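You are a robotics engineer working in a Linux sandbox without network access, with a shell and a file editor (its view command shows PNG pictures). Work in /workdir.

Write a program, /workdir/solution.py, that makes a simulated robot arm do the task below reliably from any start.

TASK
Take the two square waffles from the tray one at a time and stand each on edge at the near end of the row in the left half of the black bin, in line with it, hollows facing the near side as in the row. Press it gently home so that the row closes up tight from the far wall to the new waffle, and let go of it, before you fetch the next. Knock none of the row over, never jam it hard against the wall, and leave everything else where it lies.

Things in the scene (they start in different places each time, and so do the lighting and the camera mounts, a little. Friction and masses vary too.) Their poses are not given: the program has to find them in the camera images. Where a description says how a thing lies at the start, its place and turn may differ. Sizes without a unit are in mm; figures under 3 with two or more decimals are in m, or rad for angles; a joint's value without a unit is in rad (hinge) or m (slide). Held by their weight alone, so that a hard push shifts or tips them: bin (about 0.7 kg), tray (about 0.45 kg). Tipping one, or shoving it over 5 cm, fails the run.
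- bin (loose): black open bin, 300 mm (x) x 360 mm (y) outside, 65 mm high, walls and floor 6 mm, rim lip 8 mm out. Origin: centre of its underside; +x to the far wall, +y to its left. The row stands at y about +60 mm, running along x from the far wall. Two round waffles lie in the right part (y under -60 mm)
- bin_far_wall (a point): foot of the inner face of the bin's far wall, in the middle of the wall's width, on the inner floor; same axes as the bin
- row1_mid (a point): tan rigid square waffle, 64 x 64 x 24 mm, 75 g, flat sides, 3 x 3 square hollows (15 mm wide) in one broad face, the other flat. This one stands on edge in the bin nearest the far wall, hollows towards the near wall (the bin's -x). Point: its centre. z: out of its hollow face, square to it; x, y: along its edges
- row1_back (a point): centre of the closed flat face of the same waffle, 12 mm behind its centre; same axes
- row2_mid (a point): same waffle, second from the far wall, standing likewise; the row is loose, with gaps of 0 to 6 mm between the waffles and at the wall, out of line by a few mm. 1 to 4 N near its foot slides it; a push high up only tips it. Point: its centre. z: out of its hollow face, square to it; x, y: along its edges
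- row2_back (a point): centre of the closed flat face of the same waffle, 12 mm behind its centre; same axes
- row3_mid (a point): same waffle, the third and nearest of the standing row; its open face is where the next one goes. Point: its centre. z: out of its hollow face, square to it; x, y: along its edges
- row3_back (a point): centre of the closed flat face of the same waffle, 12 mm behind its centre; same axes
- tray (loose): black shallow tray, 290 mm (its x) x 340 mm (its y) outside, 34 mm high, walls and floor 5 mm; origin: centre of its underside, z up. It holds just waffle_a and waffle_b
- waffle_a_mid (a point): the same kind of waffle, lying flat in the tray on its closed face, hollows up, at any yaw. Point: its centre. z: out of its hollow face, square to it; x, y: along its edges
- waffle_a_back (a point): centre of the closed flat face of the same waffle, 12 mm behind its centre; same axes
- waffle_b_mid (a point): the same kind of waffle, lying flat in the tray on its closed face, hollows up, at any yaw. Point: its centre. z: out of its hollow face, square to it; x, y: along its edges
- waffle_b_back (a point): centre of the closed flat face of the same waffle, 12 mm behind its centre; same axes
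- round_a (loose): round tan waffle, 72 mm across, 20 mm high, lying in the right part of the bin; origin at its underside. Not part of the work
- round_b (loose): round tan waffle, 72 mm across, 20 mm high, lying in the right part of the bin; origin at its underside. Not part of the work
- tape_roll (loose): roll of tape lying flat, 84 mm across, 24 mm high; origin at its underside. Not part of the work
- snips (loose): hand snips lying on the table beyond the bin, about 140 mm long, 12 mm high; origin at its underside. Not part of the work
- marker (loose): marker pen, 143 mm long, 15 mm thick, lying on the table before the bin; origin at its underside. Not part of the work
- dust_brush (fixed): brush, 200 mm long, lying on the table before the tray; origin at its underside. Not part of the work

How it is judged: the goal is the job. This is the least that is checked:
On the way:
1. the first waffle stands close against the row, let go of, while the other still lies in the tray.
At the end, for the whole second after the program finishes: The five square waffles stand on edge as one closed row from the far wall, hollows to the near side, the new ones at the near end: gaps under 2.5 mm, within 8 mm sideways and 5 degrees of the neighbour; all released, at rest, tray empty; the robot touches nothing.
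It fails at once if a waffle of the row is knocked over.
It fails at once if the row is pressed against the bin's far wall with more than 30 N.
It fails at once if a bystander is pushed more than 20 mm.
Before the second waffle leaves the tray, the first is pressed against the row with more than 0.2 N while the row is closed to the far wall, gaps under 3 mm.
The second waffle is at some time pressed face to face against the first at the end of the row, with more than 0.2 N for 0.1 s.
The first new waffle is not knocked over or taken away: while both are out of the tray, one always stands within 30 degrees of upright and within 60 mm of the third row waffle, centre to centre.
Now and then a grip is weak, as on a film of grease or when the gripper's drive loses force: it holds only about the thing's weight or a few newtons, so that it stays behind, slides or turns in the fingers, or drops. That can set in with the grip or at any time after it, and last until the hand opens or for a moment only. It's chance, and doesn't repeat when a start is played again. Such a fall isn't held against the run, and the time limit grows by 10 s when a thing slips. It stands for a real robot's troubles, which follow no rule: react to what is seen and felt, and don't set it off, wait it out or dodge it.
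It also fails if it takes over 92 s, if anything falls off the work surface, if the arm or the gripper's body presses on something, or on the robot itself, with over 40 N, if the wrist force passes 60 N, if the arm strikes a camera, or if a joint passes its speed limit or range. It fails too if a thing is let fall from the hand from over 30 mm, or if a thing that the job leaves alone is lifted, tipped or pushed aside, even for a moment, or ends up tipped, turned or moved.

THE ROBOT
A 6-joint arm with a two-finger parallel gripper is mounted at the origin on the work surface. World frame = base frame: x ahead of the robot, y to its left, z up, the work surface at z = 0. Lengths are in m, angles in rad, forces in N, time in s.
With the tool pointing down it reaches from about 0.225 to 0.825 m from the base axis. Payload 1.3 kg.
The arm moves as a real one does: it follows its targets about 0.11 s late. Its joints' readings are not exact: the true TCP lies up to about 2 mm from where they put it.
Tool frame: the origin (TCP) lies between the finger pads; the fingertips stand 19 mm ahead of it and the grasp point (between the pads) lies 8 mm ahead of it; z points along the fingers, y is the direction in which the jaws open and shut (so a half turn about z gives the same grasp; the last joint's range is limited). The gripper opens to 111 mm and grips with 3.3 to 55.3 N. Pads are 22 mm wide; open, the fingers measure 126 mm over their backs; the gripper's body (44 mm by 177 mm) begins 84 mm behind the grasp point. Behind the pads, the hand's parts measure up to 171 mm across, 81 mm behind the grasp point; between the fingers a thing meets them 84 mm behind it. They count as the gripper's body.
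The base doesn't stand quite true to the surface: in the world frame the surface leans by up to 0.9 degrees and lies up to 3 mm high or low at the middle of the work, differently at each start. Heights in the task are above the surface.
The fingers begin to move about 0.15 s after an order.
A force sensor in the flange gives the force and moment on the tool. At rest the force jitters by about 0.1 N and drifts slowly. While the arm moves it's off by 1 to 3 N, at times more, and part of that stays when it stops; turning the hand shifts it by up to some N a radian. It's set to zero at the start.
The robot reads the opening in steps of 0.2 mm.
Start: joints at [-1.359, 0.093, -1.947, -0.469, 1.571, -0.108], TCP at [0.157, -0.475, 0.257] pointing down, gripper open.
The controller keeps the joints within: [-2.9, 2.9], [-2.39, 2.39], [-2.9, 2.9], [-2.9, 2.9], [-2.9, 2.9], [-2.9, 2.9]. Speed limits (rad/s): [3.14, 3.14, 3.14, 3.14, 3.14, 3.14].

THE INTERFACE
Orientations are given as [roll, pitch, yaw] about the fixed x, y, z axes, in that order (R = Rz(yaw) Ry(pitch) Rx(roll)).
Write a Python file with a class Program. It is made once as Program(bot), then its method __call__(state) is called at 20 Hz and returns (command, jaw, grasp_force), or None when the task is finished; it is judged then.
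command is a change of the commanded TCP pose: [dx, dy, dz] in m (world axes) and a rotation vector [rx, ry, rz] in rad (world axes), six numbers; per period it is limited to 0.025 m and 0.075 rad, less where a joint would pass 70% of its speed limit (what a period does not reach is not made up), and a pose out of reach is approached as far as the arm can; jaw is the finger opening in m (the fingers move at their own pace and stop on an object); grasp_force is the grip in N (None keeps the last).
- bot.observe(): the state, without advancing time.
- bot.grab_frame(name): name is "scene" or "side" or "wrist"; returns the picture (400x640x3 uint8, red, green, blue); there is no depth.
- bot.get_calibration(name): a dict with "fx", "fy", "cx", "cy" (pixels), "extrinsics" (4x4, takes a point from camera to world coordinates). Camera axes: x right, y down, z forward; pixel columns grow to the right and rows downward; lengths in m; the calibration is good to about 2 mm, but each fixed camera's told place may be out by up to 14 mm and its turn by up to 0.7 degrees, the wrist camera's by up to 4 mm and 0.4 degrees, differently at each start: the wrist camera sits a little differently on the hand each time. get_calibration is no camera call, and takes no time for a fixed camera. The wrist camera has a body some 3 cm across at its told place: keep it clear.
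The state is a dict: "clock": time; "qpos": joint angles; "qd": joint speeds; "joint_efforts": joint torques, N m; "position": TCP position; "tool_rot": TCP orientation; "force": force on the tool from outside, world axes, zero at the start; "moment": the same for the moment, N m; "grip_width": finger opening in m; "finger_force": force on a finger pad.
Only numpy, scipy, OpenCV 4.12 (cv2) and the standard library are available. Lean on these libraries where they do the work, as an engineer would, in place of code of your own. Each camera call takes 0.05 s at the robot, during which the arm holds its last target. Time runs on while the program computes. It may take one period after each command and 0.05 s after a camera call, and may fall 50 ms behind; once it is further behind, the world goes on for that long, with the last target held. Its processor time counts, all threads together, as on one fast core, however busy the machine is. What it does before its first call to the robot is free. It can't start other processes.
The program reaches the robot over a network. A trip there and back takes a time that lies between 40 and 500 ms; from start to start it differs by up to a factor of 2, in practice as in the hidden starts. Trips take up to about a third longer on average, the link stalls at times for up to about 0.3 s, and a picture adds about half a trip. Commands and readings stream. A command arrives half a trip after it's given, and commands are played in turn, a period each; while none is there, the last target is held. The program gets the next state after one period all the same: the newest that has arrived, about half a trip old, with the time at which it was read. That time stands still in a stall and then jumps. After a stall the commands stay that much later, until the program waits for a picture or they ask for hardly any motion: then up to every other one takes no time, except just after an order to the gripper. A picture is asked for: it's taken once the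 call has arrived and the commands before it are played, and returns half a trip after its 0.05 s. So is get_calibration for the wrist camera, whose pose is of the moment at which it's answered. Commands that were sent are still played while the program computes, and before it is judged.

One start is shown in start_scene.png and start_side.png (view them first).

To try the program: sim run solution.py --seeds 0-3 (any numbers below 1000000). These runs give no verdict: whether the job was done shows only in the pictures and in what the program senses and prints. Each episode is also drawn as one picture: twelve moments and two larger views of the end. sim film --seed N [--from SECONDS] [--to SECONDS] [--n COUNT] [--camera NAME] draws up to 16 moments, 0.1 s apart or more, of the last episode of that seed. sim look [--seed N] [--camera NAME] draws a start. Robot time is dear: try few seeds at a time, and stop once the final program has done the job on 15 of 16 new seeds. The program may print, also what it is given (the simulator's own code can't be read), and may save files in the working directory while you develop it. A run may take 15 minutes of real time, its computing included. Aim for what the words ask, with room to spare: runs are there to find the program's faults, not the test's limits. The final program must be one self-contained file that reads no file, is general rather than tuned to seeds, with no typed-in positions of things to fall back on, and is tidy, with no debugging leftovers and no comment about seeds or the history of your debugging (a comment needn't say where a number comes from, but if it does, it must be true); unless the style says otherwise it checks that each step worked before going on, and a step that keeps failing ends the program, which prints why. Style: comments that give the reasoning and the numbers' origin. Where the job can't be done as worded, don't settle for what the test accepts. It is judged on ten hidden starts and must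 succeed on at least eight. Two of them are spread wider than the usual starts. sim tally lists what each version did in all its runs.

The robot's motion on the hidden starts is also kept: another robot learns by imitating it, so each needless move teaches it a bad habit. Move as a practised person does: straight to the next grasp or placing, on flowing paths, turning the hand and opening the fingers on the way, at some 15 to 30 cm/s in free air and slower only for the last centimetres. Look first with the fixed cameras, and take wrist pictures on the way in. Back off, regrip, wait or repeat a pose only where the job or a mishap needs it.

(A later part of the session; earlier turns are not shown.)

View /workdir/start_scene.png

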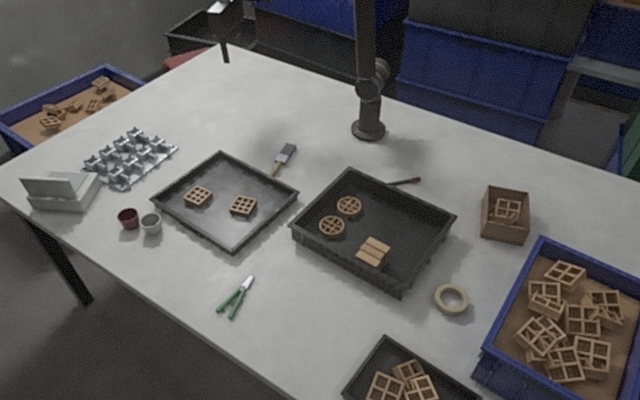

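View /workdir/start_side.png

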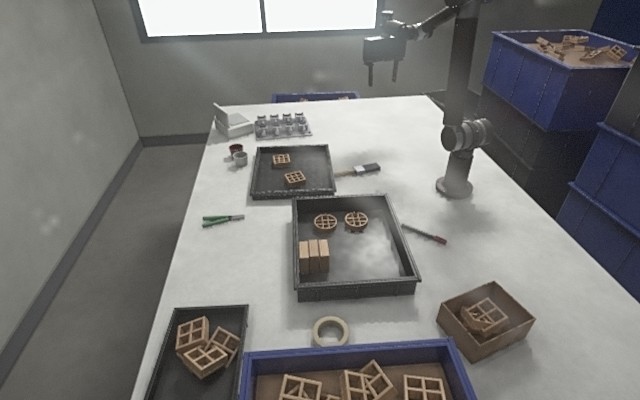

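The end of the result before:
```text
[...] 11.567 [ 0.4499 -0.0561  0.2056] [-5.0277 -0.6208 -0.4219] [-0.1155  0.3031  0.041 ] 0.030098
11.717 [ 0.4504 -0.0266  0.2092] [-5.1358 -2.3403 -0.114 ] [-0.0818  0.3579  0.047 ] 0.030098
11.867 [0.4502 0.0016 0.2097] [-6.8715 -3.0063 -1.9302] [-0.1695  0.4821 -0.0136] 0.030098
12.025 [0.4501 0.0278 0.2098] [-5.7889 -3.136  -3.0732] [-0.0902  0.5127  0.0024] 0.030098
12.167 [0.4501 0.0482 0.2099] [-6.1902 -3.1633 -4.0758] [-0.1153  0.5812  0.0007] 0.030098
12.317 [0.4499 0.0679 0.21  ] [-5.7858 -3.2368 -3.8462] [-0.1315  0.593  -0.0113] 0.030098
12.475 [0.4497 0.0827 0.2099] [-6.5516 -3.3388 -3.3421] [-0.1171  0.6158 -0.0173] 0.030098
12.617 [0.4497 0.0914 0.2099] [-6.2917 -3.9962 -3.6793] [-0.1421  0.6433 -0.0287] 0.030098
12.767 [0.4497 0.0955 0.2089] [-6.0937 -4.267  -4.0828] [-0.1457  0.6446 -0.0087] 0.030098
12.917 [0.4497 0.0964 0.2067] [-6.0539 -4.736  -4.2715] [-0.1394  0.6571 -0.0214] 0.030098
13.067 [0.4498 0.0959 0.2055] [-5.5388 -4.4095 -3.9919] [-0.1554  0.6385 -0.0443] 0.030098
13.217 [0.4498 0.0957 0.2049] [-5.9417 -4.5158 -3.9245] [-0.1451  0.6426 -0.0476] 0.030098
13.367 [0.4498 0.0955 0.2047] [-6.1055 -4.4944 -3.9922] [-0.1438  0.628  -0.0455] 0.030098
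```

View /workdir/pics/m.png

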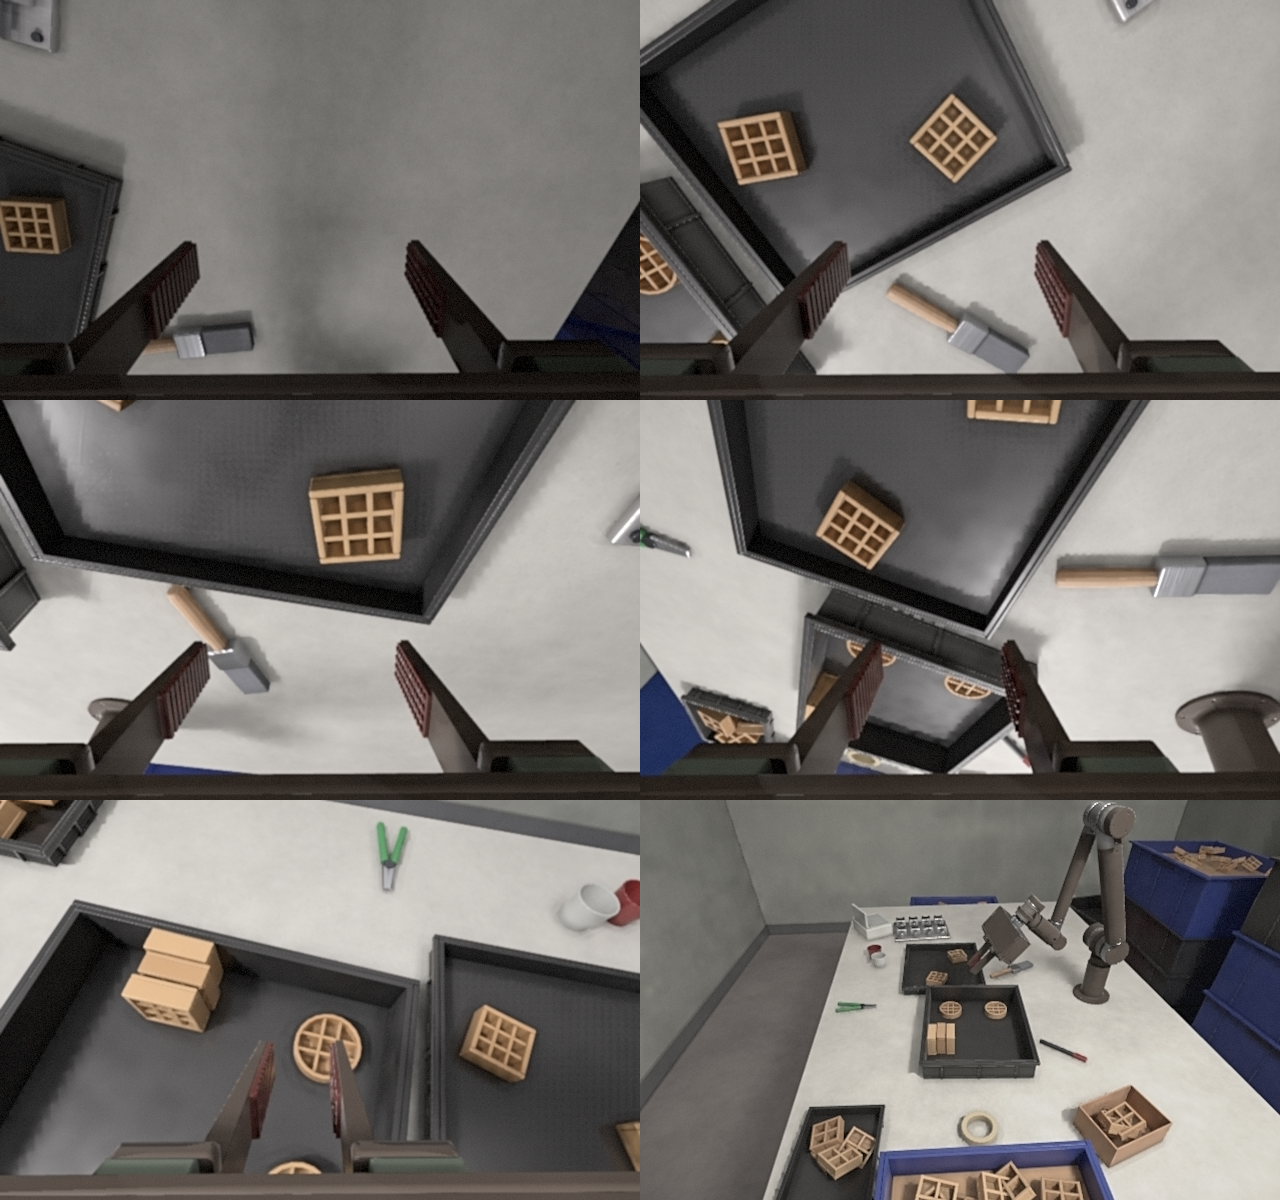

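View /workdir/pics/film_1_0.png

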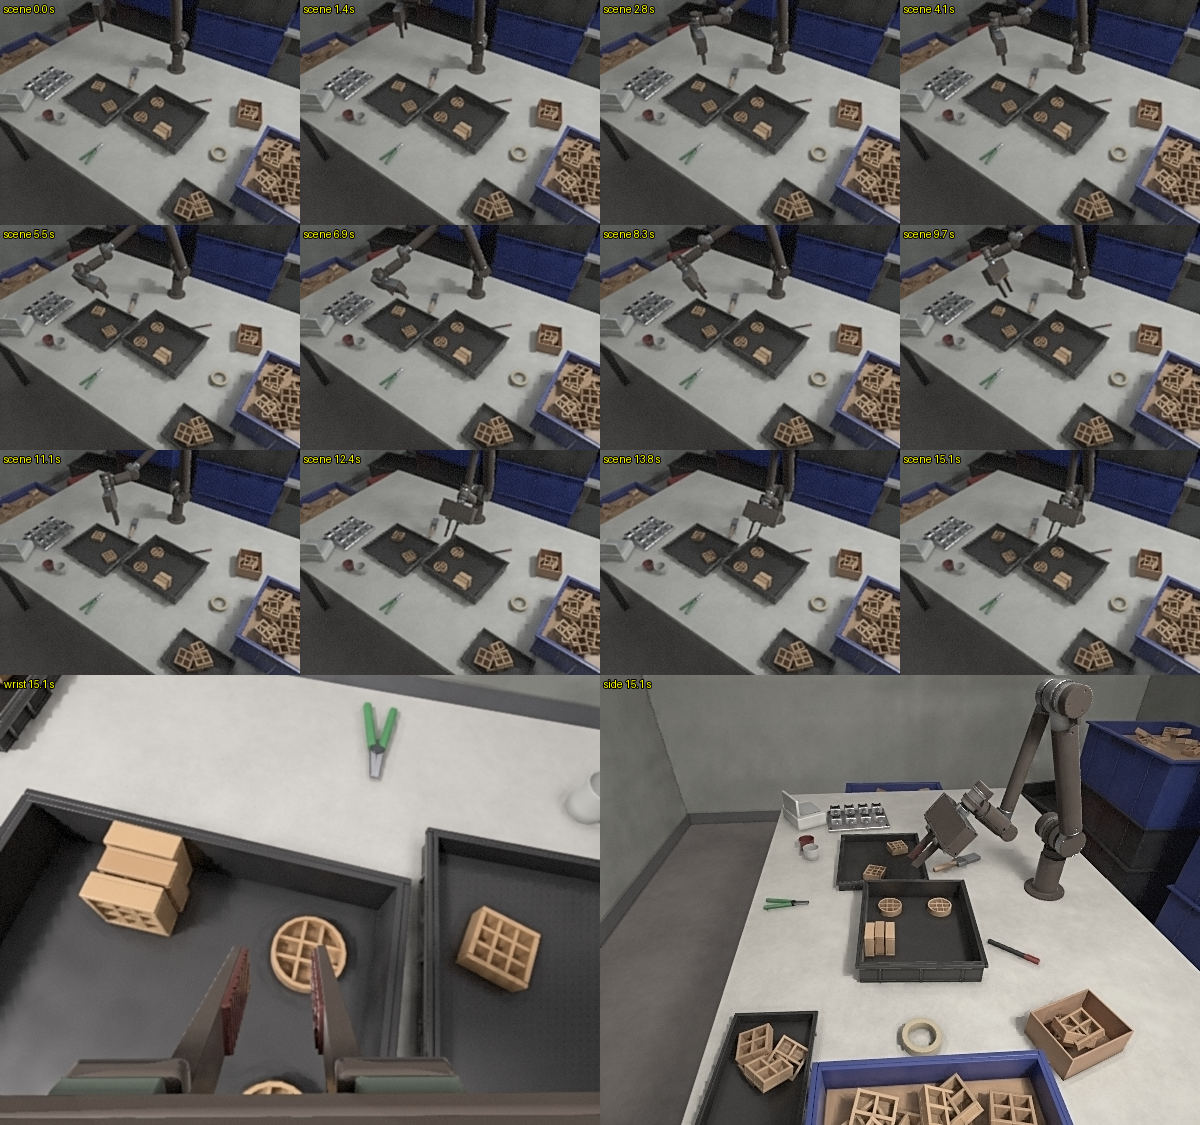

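```bash
cd /workdir; cat > dev/a2.py <<'E'
import numpy as np, cv2, pickle
from scipy.spatial.transform import Rotation as Rot
from scipy.optimize import least_squares
np.set_printoptions(precision=5,suppress=True,linewidth=160)
log,pics=pickle.load(open('data/probe1.pkl','rb'))
Q=np.array([s['qpos'] for s,c in log]);P=np.array([s['position'] for s,c in log]);R=Rot.from_euler('xyz',[s['tool_rot'] for s,c in log])
import itertools
E=lambda a,v:Rot.from_euler(a,v)
best=[]
for s2,s5,s6,a5,k in itertools.product([1,-1],[1,-1],[1,-1],'xz',range(1)):
  for a6 in 'xyz':
    M=E('z',Q[:,0])*E('y',s2*(Q[:,1]-Q[:,2]+Q[:,3]))*E(a5,s5*Q[:,4])*E(a6,s6*Q[:,5])
    D=M.inv()*R; e=(D*D.mean().inv()).magnitude().max(); best.append((e,s2,s5,s6,a5,a6,D.mean().as_matrix()))
best.sort(key=lambda x:x[0]); print(best[:2])
e,s2,s5,s6,a5,a6,D=best[0]
R1=E('z',Q[:,0]);R2=R1*E('y',s2*Q[:,1]);R3=R2*E('y',-s2*Q[:,2]);R4=R3*E('y',s2*Q[:,3]);R5=R4*E(a5,s5*Q[:,4])
A=np.concatenate([np.tile(np.array([[0],[0],[1.]]),(len(Q),1,1)),R1.as_matrix()[:,:,:2],R2.as_matrix()[:,:,[0,2]],R3.as_matrix()[:,:,[0,2]],R4.as_matrix()[:,:,[0,2]],R.as_matrix()],2)
x=np.linalg.lstsq(A.reshape(-1,A.shape[2]),P.ravel(),rcond=None)[0];print(x,np.abs(A@x-P).max())
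E
python3 dev/a2.py; for s in 1 2 3 4 5 6 7 8; do sim look --seed $s --camera scene; done; ls pics
```

```text
[(np.float64(1.1032623100843847e-15), 1, 1, -1, 'z', 'y', array([[-0., -1., -0.],
       [ 0.,  0., -1.],
       [ 1., -0.,  0.]])), (np.float64(0.39212212779210565), 1, 1, 1, 'x', 'y', array([[ 0.01561,  0.10946,  0.99387],
       [ 0.99387,  0.10711, -0.0274 ],
       [-0.10946,  0.9882 , -0.10711]]))]
[ 0.20605  0.       0.0537  -0.       0.41059  0.       0.33732  0.       0.15819 -0.       0.       0.20485] 7.216449660063518e-16
picture: /workdir/pics/look_1.png
picture: /workdir/pics/look_2.png
picture: /workdir/pics/look_3.png
picture: /workdir/pics/look_4.png
picture: /workdir/pics/look_5.png
picture: /workdir/pics/look_6.png
picture: /workdir/pics/look_7.png
picture: /workdir/pics/look_8.png
film_1_0.png
look_1.png
look_2.png
look_3.png
look_4.png
look_5.png
look_6.png
look_7.png
look_8.png
m.png
```

```bash
cd /workdir; python3 -c "
import cv2,numpy as np
w=[cv2.imread(f'pics/look_{i}.png') for i in range(1,9)];print(w[0].shape)
w=[cv2.resize(x,(640,400)) for x in w]
cv2.imwrite('pics/m.png',np.vstack([np.hstack(w[i:i+2]) for i in (0,2,4,6)]))"
```

View /workdir/pics/m.png

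```text
(400, 640, 3)
```

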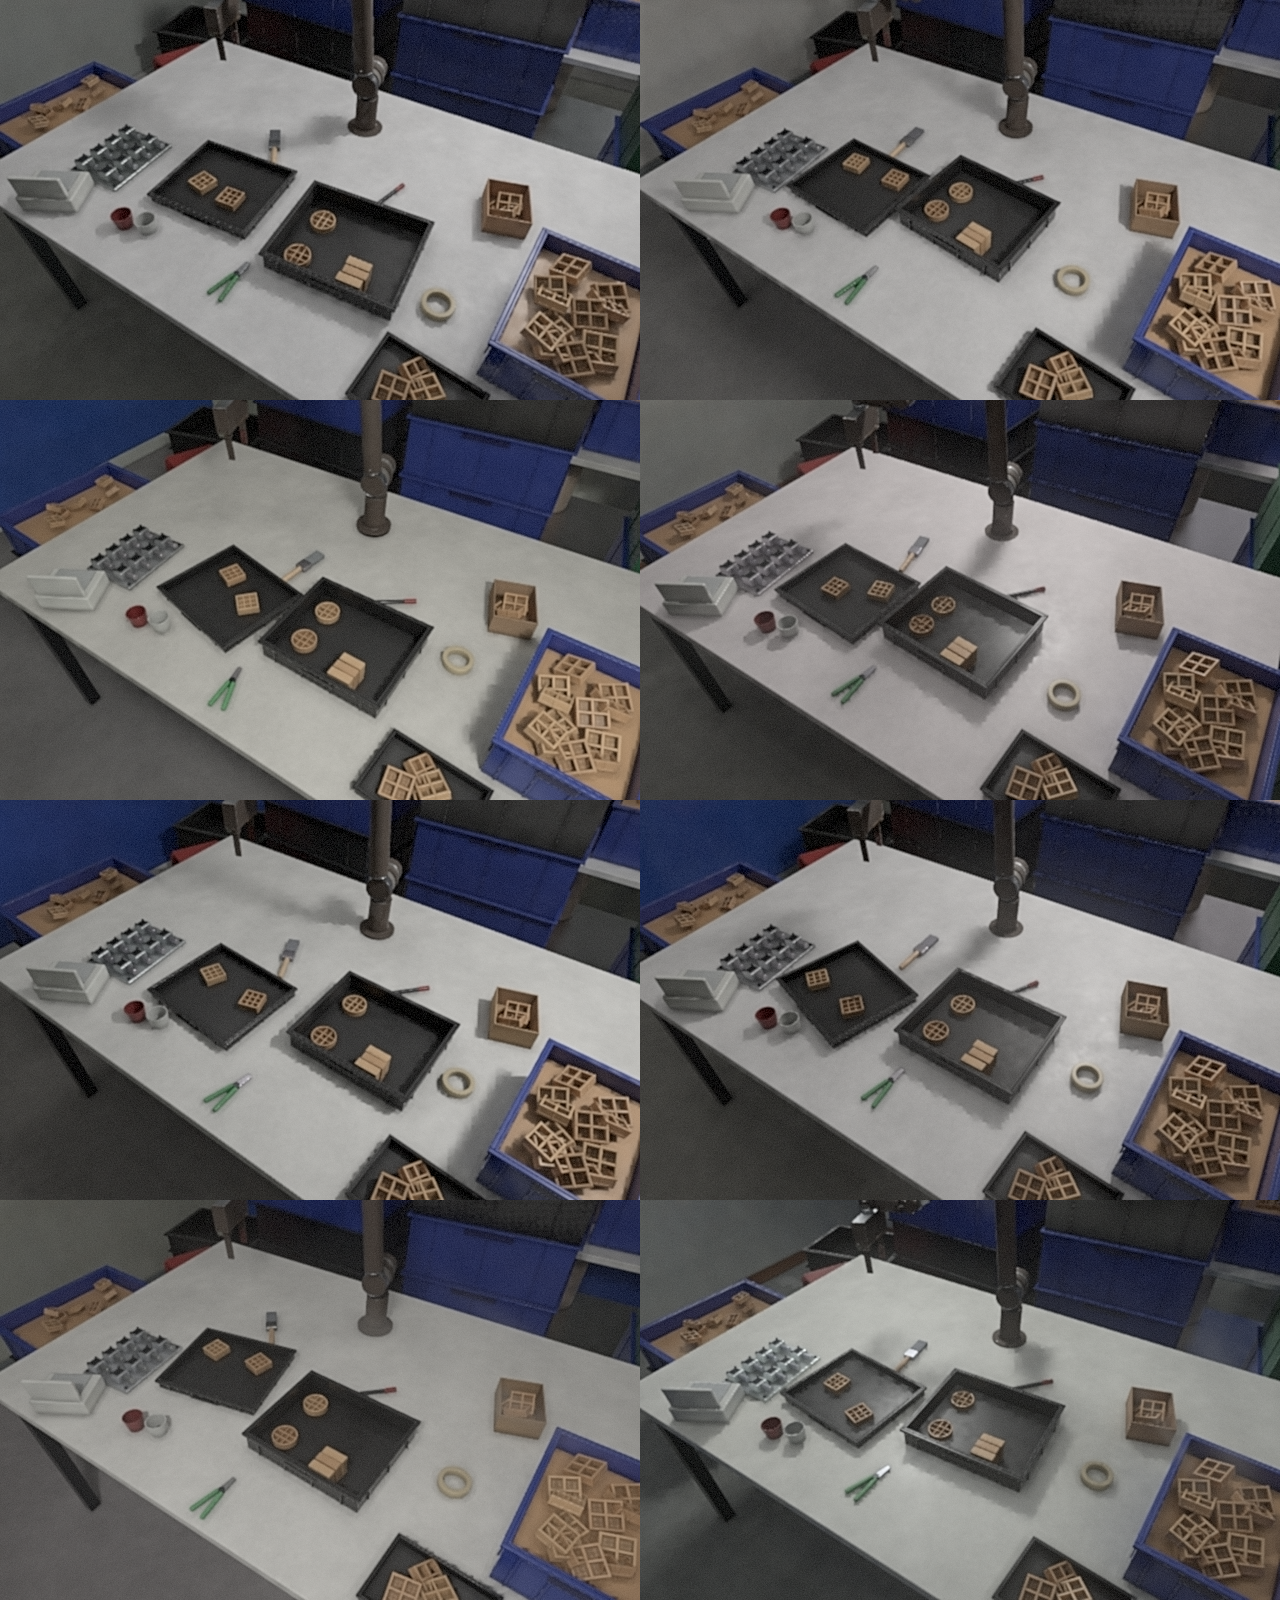

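```bash
cd /workdir; cat > dev/probe2.py <<'E'
import numpy as np, pickle, glob
class Program:
    def __init__(s,bot): s.bot=bot
    def __call__(s,st):
        b=s.bot; d={'st0':st}
        for n in ['scene','side','wrist']:
            d[n]=(b.grab_frame(n),b.get_calibration(n),b.observe())
        k=int(abs(d['scene'][1]['fx'])*1000)
        print(k,[round(d[n][2]['clock'],3) for n in ['scene','side','wrist']],st['position'],d['wrist'][2]['position'])
        pickle.dump(d,open(f'/workdir/data/s_{k}.pkl','wb'))
E
sim run dev/probe2.py --seeds 0-11 | grep -v -e peaks -e drawn -e printed > data/p2.txt; cat data/p2.txt
python3 - <<'E'
import re,os,pickle,numpy as np
from scipy.spatial.transform import Rotation as Rot
np.set_printoptions(precision=4,suppress=True,linewidth=160)
for s,k in re.findall(r'seed (\d+): .*\n\s+(\d+) ',open('data/p2.txt').read()):
    os.rename(f'data/s_{k}.pkl',f'data/start{s}.pkl')
    d=pickle.load(open(f'data/start{s}.pkl','rb')); im,c,st=d['wrist']
    T=np.eye(4);T[:3,:3]=Rot.from_euler('xyz',st['tool_rot']).as_matrix();T[:3,3]=st['position']
    X=np.linalg.inv(T)@c['extrinsics']; print(s,X[:3,3],Rot.from_matrix(X[:3,:3]).as_euler('xyz',degrees=True),c['fx'],c['cx'],c['cy'])
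E
```

```text
seed 0: ran (1.71 s)
    450294 [0.108, 0.217, 0.383] [ 0.15744085 -0.46996083  0.25282759] [ 0.15742661 -0.46995558  0.25283186]
seed 1: ran (1.74 s)
    450294 [0.108, 0.233, 0.417] [ 0.15311228 -0.47164004  0.24728577] [ 0.15305465 -0.47123103  0.24657469]
seed 2: ran (1.77 s)
    450294 [0.117, 0.25, 0.45] [ 0.15887293 -0.47192466  0.25574695] [ 0.15888996 -0.47207622  0.2559595 ]
seed 3: ran (1.73 s)
    450294 [0.1, 0.225, 0.408] [ 0.15998376 -0.4717438   0.24961784] [ 0.15995566 -0.47186261  0.24976724]
seed 4: ran (1.67 s)
    450294 [0.092, 0.208, 0.358] [ 0.15316543 -0.47170905  0.24737746] [ 0.1531181  -0.47137359  0.24677405]
seed 5: ran (1.73 s)
    450294 [0.1, 0.225, 0.408] [ 0.15814793 -0.4697328   0.25282038] [ 0.15811909 -0.46973774  0.25284717]
seed 6: ran (1.77 s)
    450294 [0.108, 0.25, 0.442] [ 0.15315357 -0.4717584   0.24743138] [ 0.15327709 -0.47185061  0.2476046 ]
seed 7: ran (1.77 s)
    450294 [0.108, 0.25, 0.442] [ 0.15731487 -0.47004972  0.25281218] [ 0.15729008 -0.47003975  0.25283837]
seed 8: ran (1.7 s)
    450294 [0.1, 0.225, 0.383] [ 0.15334378 -0.47109106  0.2528061 ] [ 0.15334507 -0.47109995  0.2528278 ]
seed 9: ran (1.7 s)
    450294 [0.1, 0.217, 0.383] [ 0.15314657 -0.47164215  0.24730338] [ 0.15294297 -0.47091973  0.24600165]
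seed 10: ran (1.78 s)
    450294 [0.117, 0.258, 0.458] [ 0.15360482 -0.47360487  0.24962443] [ 0.15367922 -0.47387804  0.25005269]
seed 11: ran (1.71 s)
    450294 [0.1, 0.225, 0.392] [ 0.15821623 -0.47233653  0.24962176] [ 0.15821149 -0.47243946  0.24972492]
12 run
0 [ 0.0778  0.0104 -0.147 ] [-15.7769  -0.0276  89.9623] 330.98639409603413 319.2189188222162 198.94266990301932
Traceback (most recent call last):
  File "<stdin>", line 5, in <module>
FileNotFoundError: [Errno 2] No such file or directory: 'data/s_450294.pkl' -> 'data/start1.pkl'
```

```bash
cd /workdir; rm data/start0.pkl; sed -i "s/k=int(abs(d\['scene'\]\[1\]\['fx'\])\*1000)/k=int(abs(d['scene'][1]['extrinsics'][0,3])*1e8)/" dev/probe2.py
sim run dev/probe2.py --seeds 0-11 | grep -v -e peaks -e drawn -e printed > data/p2.txt
python3 - <<'E'
import re,os,pickle,numpy as np,cv2
from scipy.spatial.transform import Rotation as Rot
np.set_printoptions(precision=4,suppress=True,linewidth=160)
W=[];S=[]
for s,k in re.findall(r'seed (\d+): .*\n\s+(\d+) ',open('data/p2.txt').read()):
    os.rename(f'data/s_{k}.pkl',f'data/start{s}.pkl')
    d=pickle.load(open(f'data/start{s}.pkl','rb')); im,c,st=d['wrist']
    T=np.eye(4);T[:3,:3]=Rot.from_euler('xyz',st['tool_rot']).as_matrix();T[:3,3]=st['position']
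    X=np.linalg.inv(T)@c['extrinsics']; print(s,X[:3,3],Rot.from_matrix(X[:3,:3]).as_euler('xyz',degrees=True),c['fx'],c['cx'],c['cy'],d['scene'][1]['extrinsics'][:3,3])
    W.append(cv2.resize(np.hstack([im[220:380,100:220],im[220:380,390:510]]),None,fx=2.5,fy=2.5,interpolation=cv2.INTER_CUBIC)); S.append(d['side'][0])
cv2.imwrite('pics/m.png',np.vstack([np.hstack(W[i:i+3]) for i in (0,3,6,9)])[...,::-1])
cv2.imwrite('pics/m2.png',np.vstack([np.hstack(S[i:i+3]) for i in (0,3,6,9)])[...,::-1])
log,pics=pickle.load(open('data/probe1.pkl','rb'))
cv2.imwrite('pics/m3.png',np.hstack([cv2.resize(pics[7][1][0:220,330:530],None,fx=4,fy=4,interpolation=cv2.INTER_CUBIC),cv2.resize(pics[8][1][0:220,250:450],None,fx=4,fy=4,interpolation=cv2.INTER_CUBIC)])[...,::-1])
E
```

View /workdir/pics/m.png

View /workdir/pics/m2.png

View /workdir/pics/m3.png

```text
0 [ 0.0777  0.0104 -0.147 ] [-15.7846  -0.0272  89.9623] 330.98639409603413 319.2189188222162 198.94266990301932 [1.2432 0.5934 1.0218]
1 [ 0.0777  0.0104 -0.147 ] [-15.7853  -0.0255  89.963 ] 330.98639409603413 319.2189188222162 198.94266990301932 [1.2612 0.5836 0.959 ]
2 [ 0.0777  0.0104 -0.1469] [-15.7874  -0.025   89.9635] 330.98639409603413 319.2189188222162 198.94266990301932 [1.2571 0.6041 0.9997]
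3 [ 0.0777  0.0104 -0.147 ] [-15.7833  -0.0271  89.9616] 330.98639409603413 319.2189188222162 198.94266990301932 [1.2466 0.5965 1.0061]
4 [ 0.0778  0.0104 -0.1474] [-15.7225  -0.0207  89.9601] 330.98639409603413 319.2189188222162 198.94266990301932 [1.267  0.6261 0.996 ]
5 [ 0.0777  0.0104 -0.1469] [-15.7875  -0.0257  89.9639] 330.98639409603413 319.2189188222162 198.94266990301932 [1.2534 0.5818 1.0029]
6 [ 0.0777  0.0104 -0.147 ] [-15.7844  -0.0253  89.9647] 330.98639409603413 319.2189188222162 198.94266990301932 [1.2572 0.6002 1.002 ]
7 [ 0.0777  0.0104 -0.147 ] [-15.7844  -0.0248  89.9646] 330.98639409603413 319.2189188222162 198.94266990301932 [1.2282 0.5794 0.9836]
8 [ 0.0777  0.0104 -0.147 ] [-15.7833  -0.0229  89.9636] 330.98639409603413 319.2189188222162 198.94266990301932 [1.2859 0.6071 0.9653]
9 [ 0.0777  0.0104 -0.147 ] [-15.7852  -0.0263  89.9629] 330.98639409603413 319.2189188222162 198.94266990301932 [1.2555 0.6185 0.9728]
10 [ 0.0778  0.0104 -0.1469] [-15.7863  -0.0279  89.9638] 330.98639409603413 319.2189188222162 198.94266990301932 [1.2561 0.6084 0.9937]
11 [ 0.0778  0.0104 -0.147 ] [-15.7769  -0.0276  89.9623] 330.98639409603413 319.2189188222162 198.94266990301932 [1.2304 0.6253 0.9932]
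```

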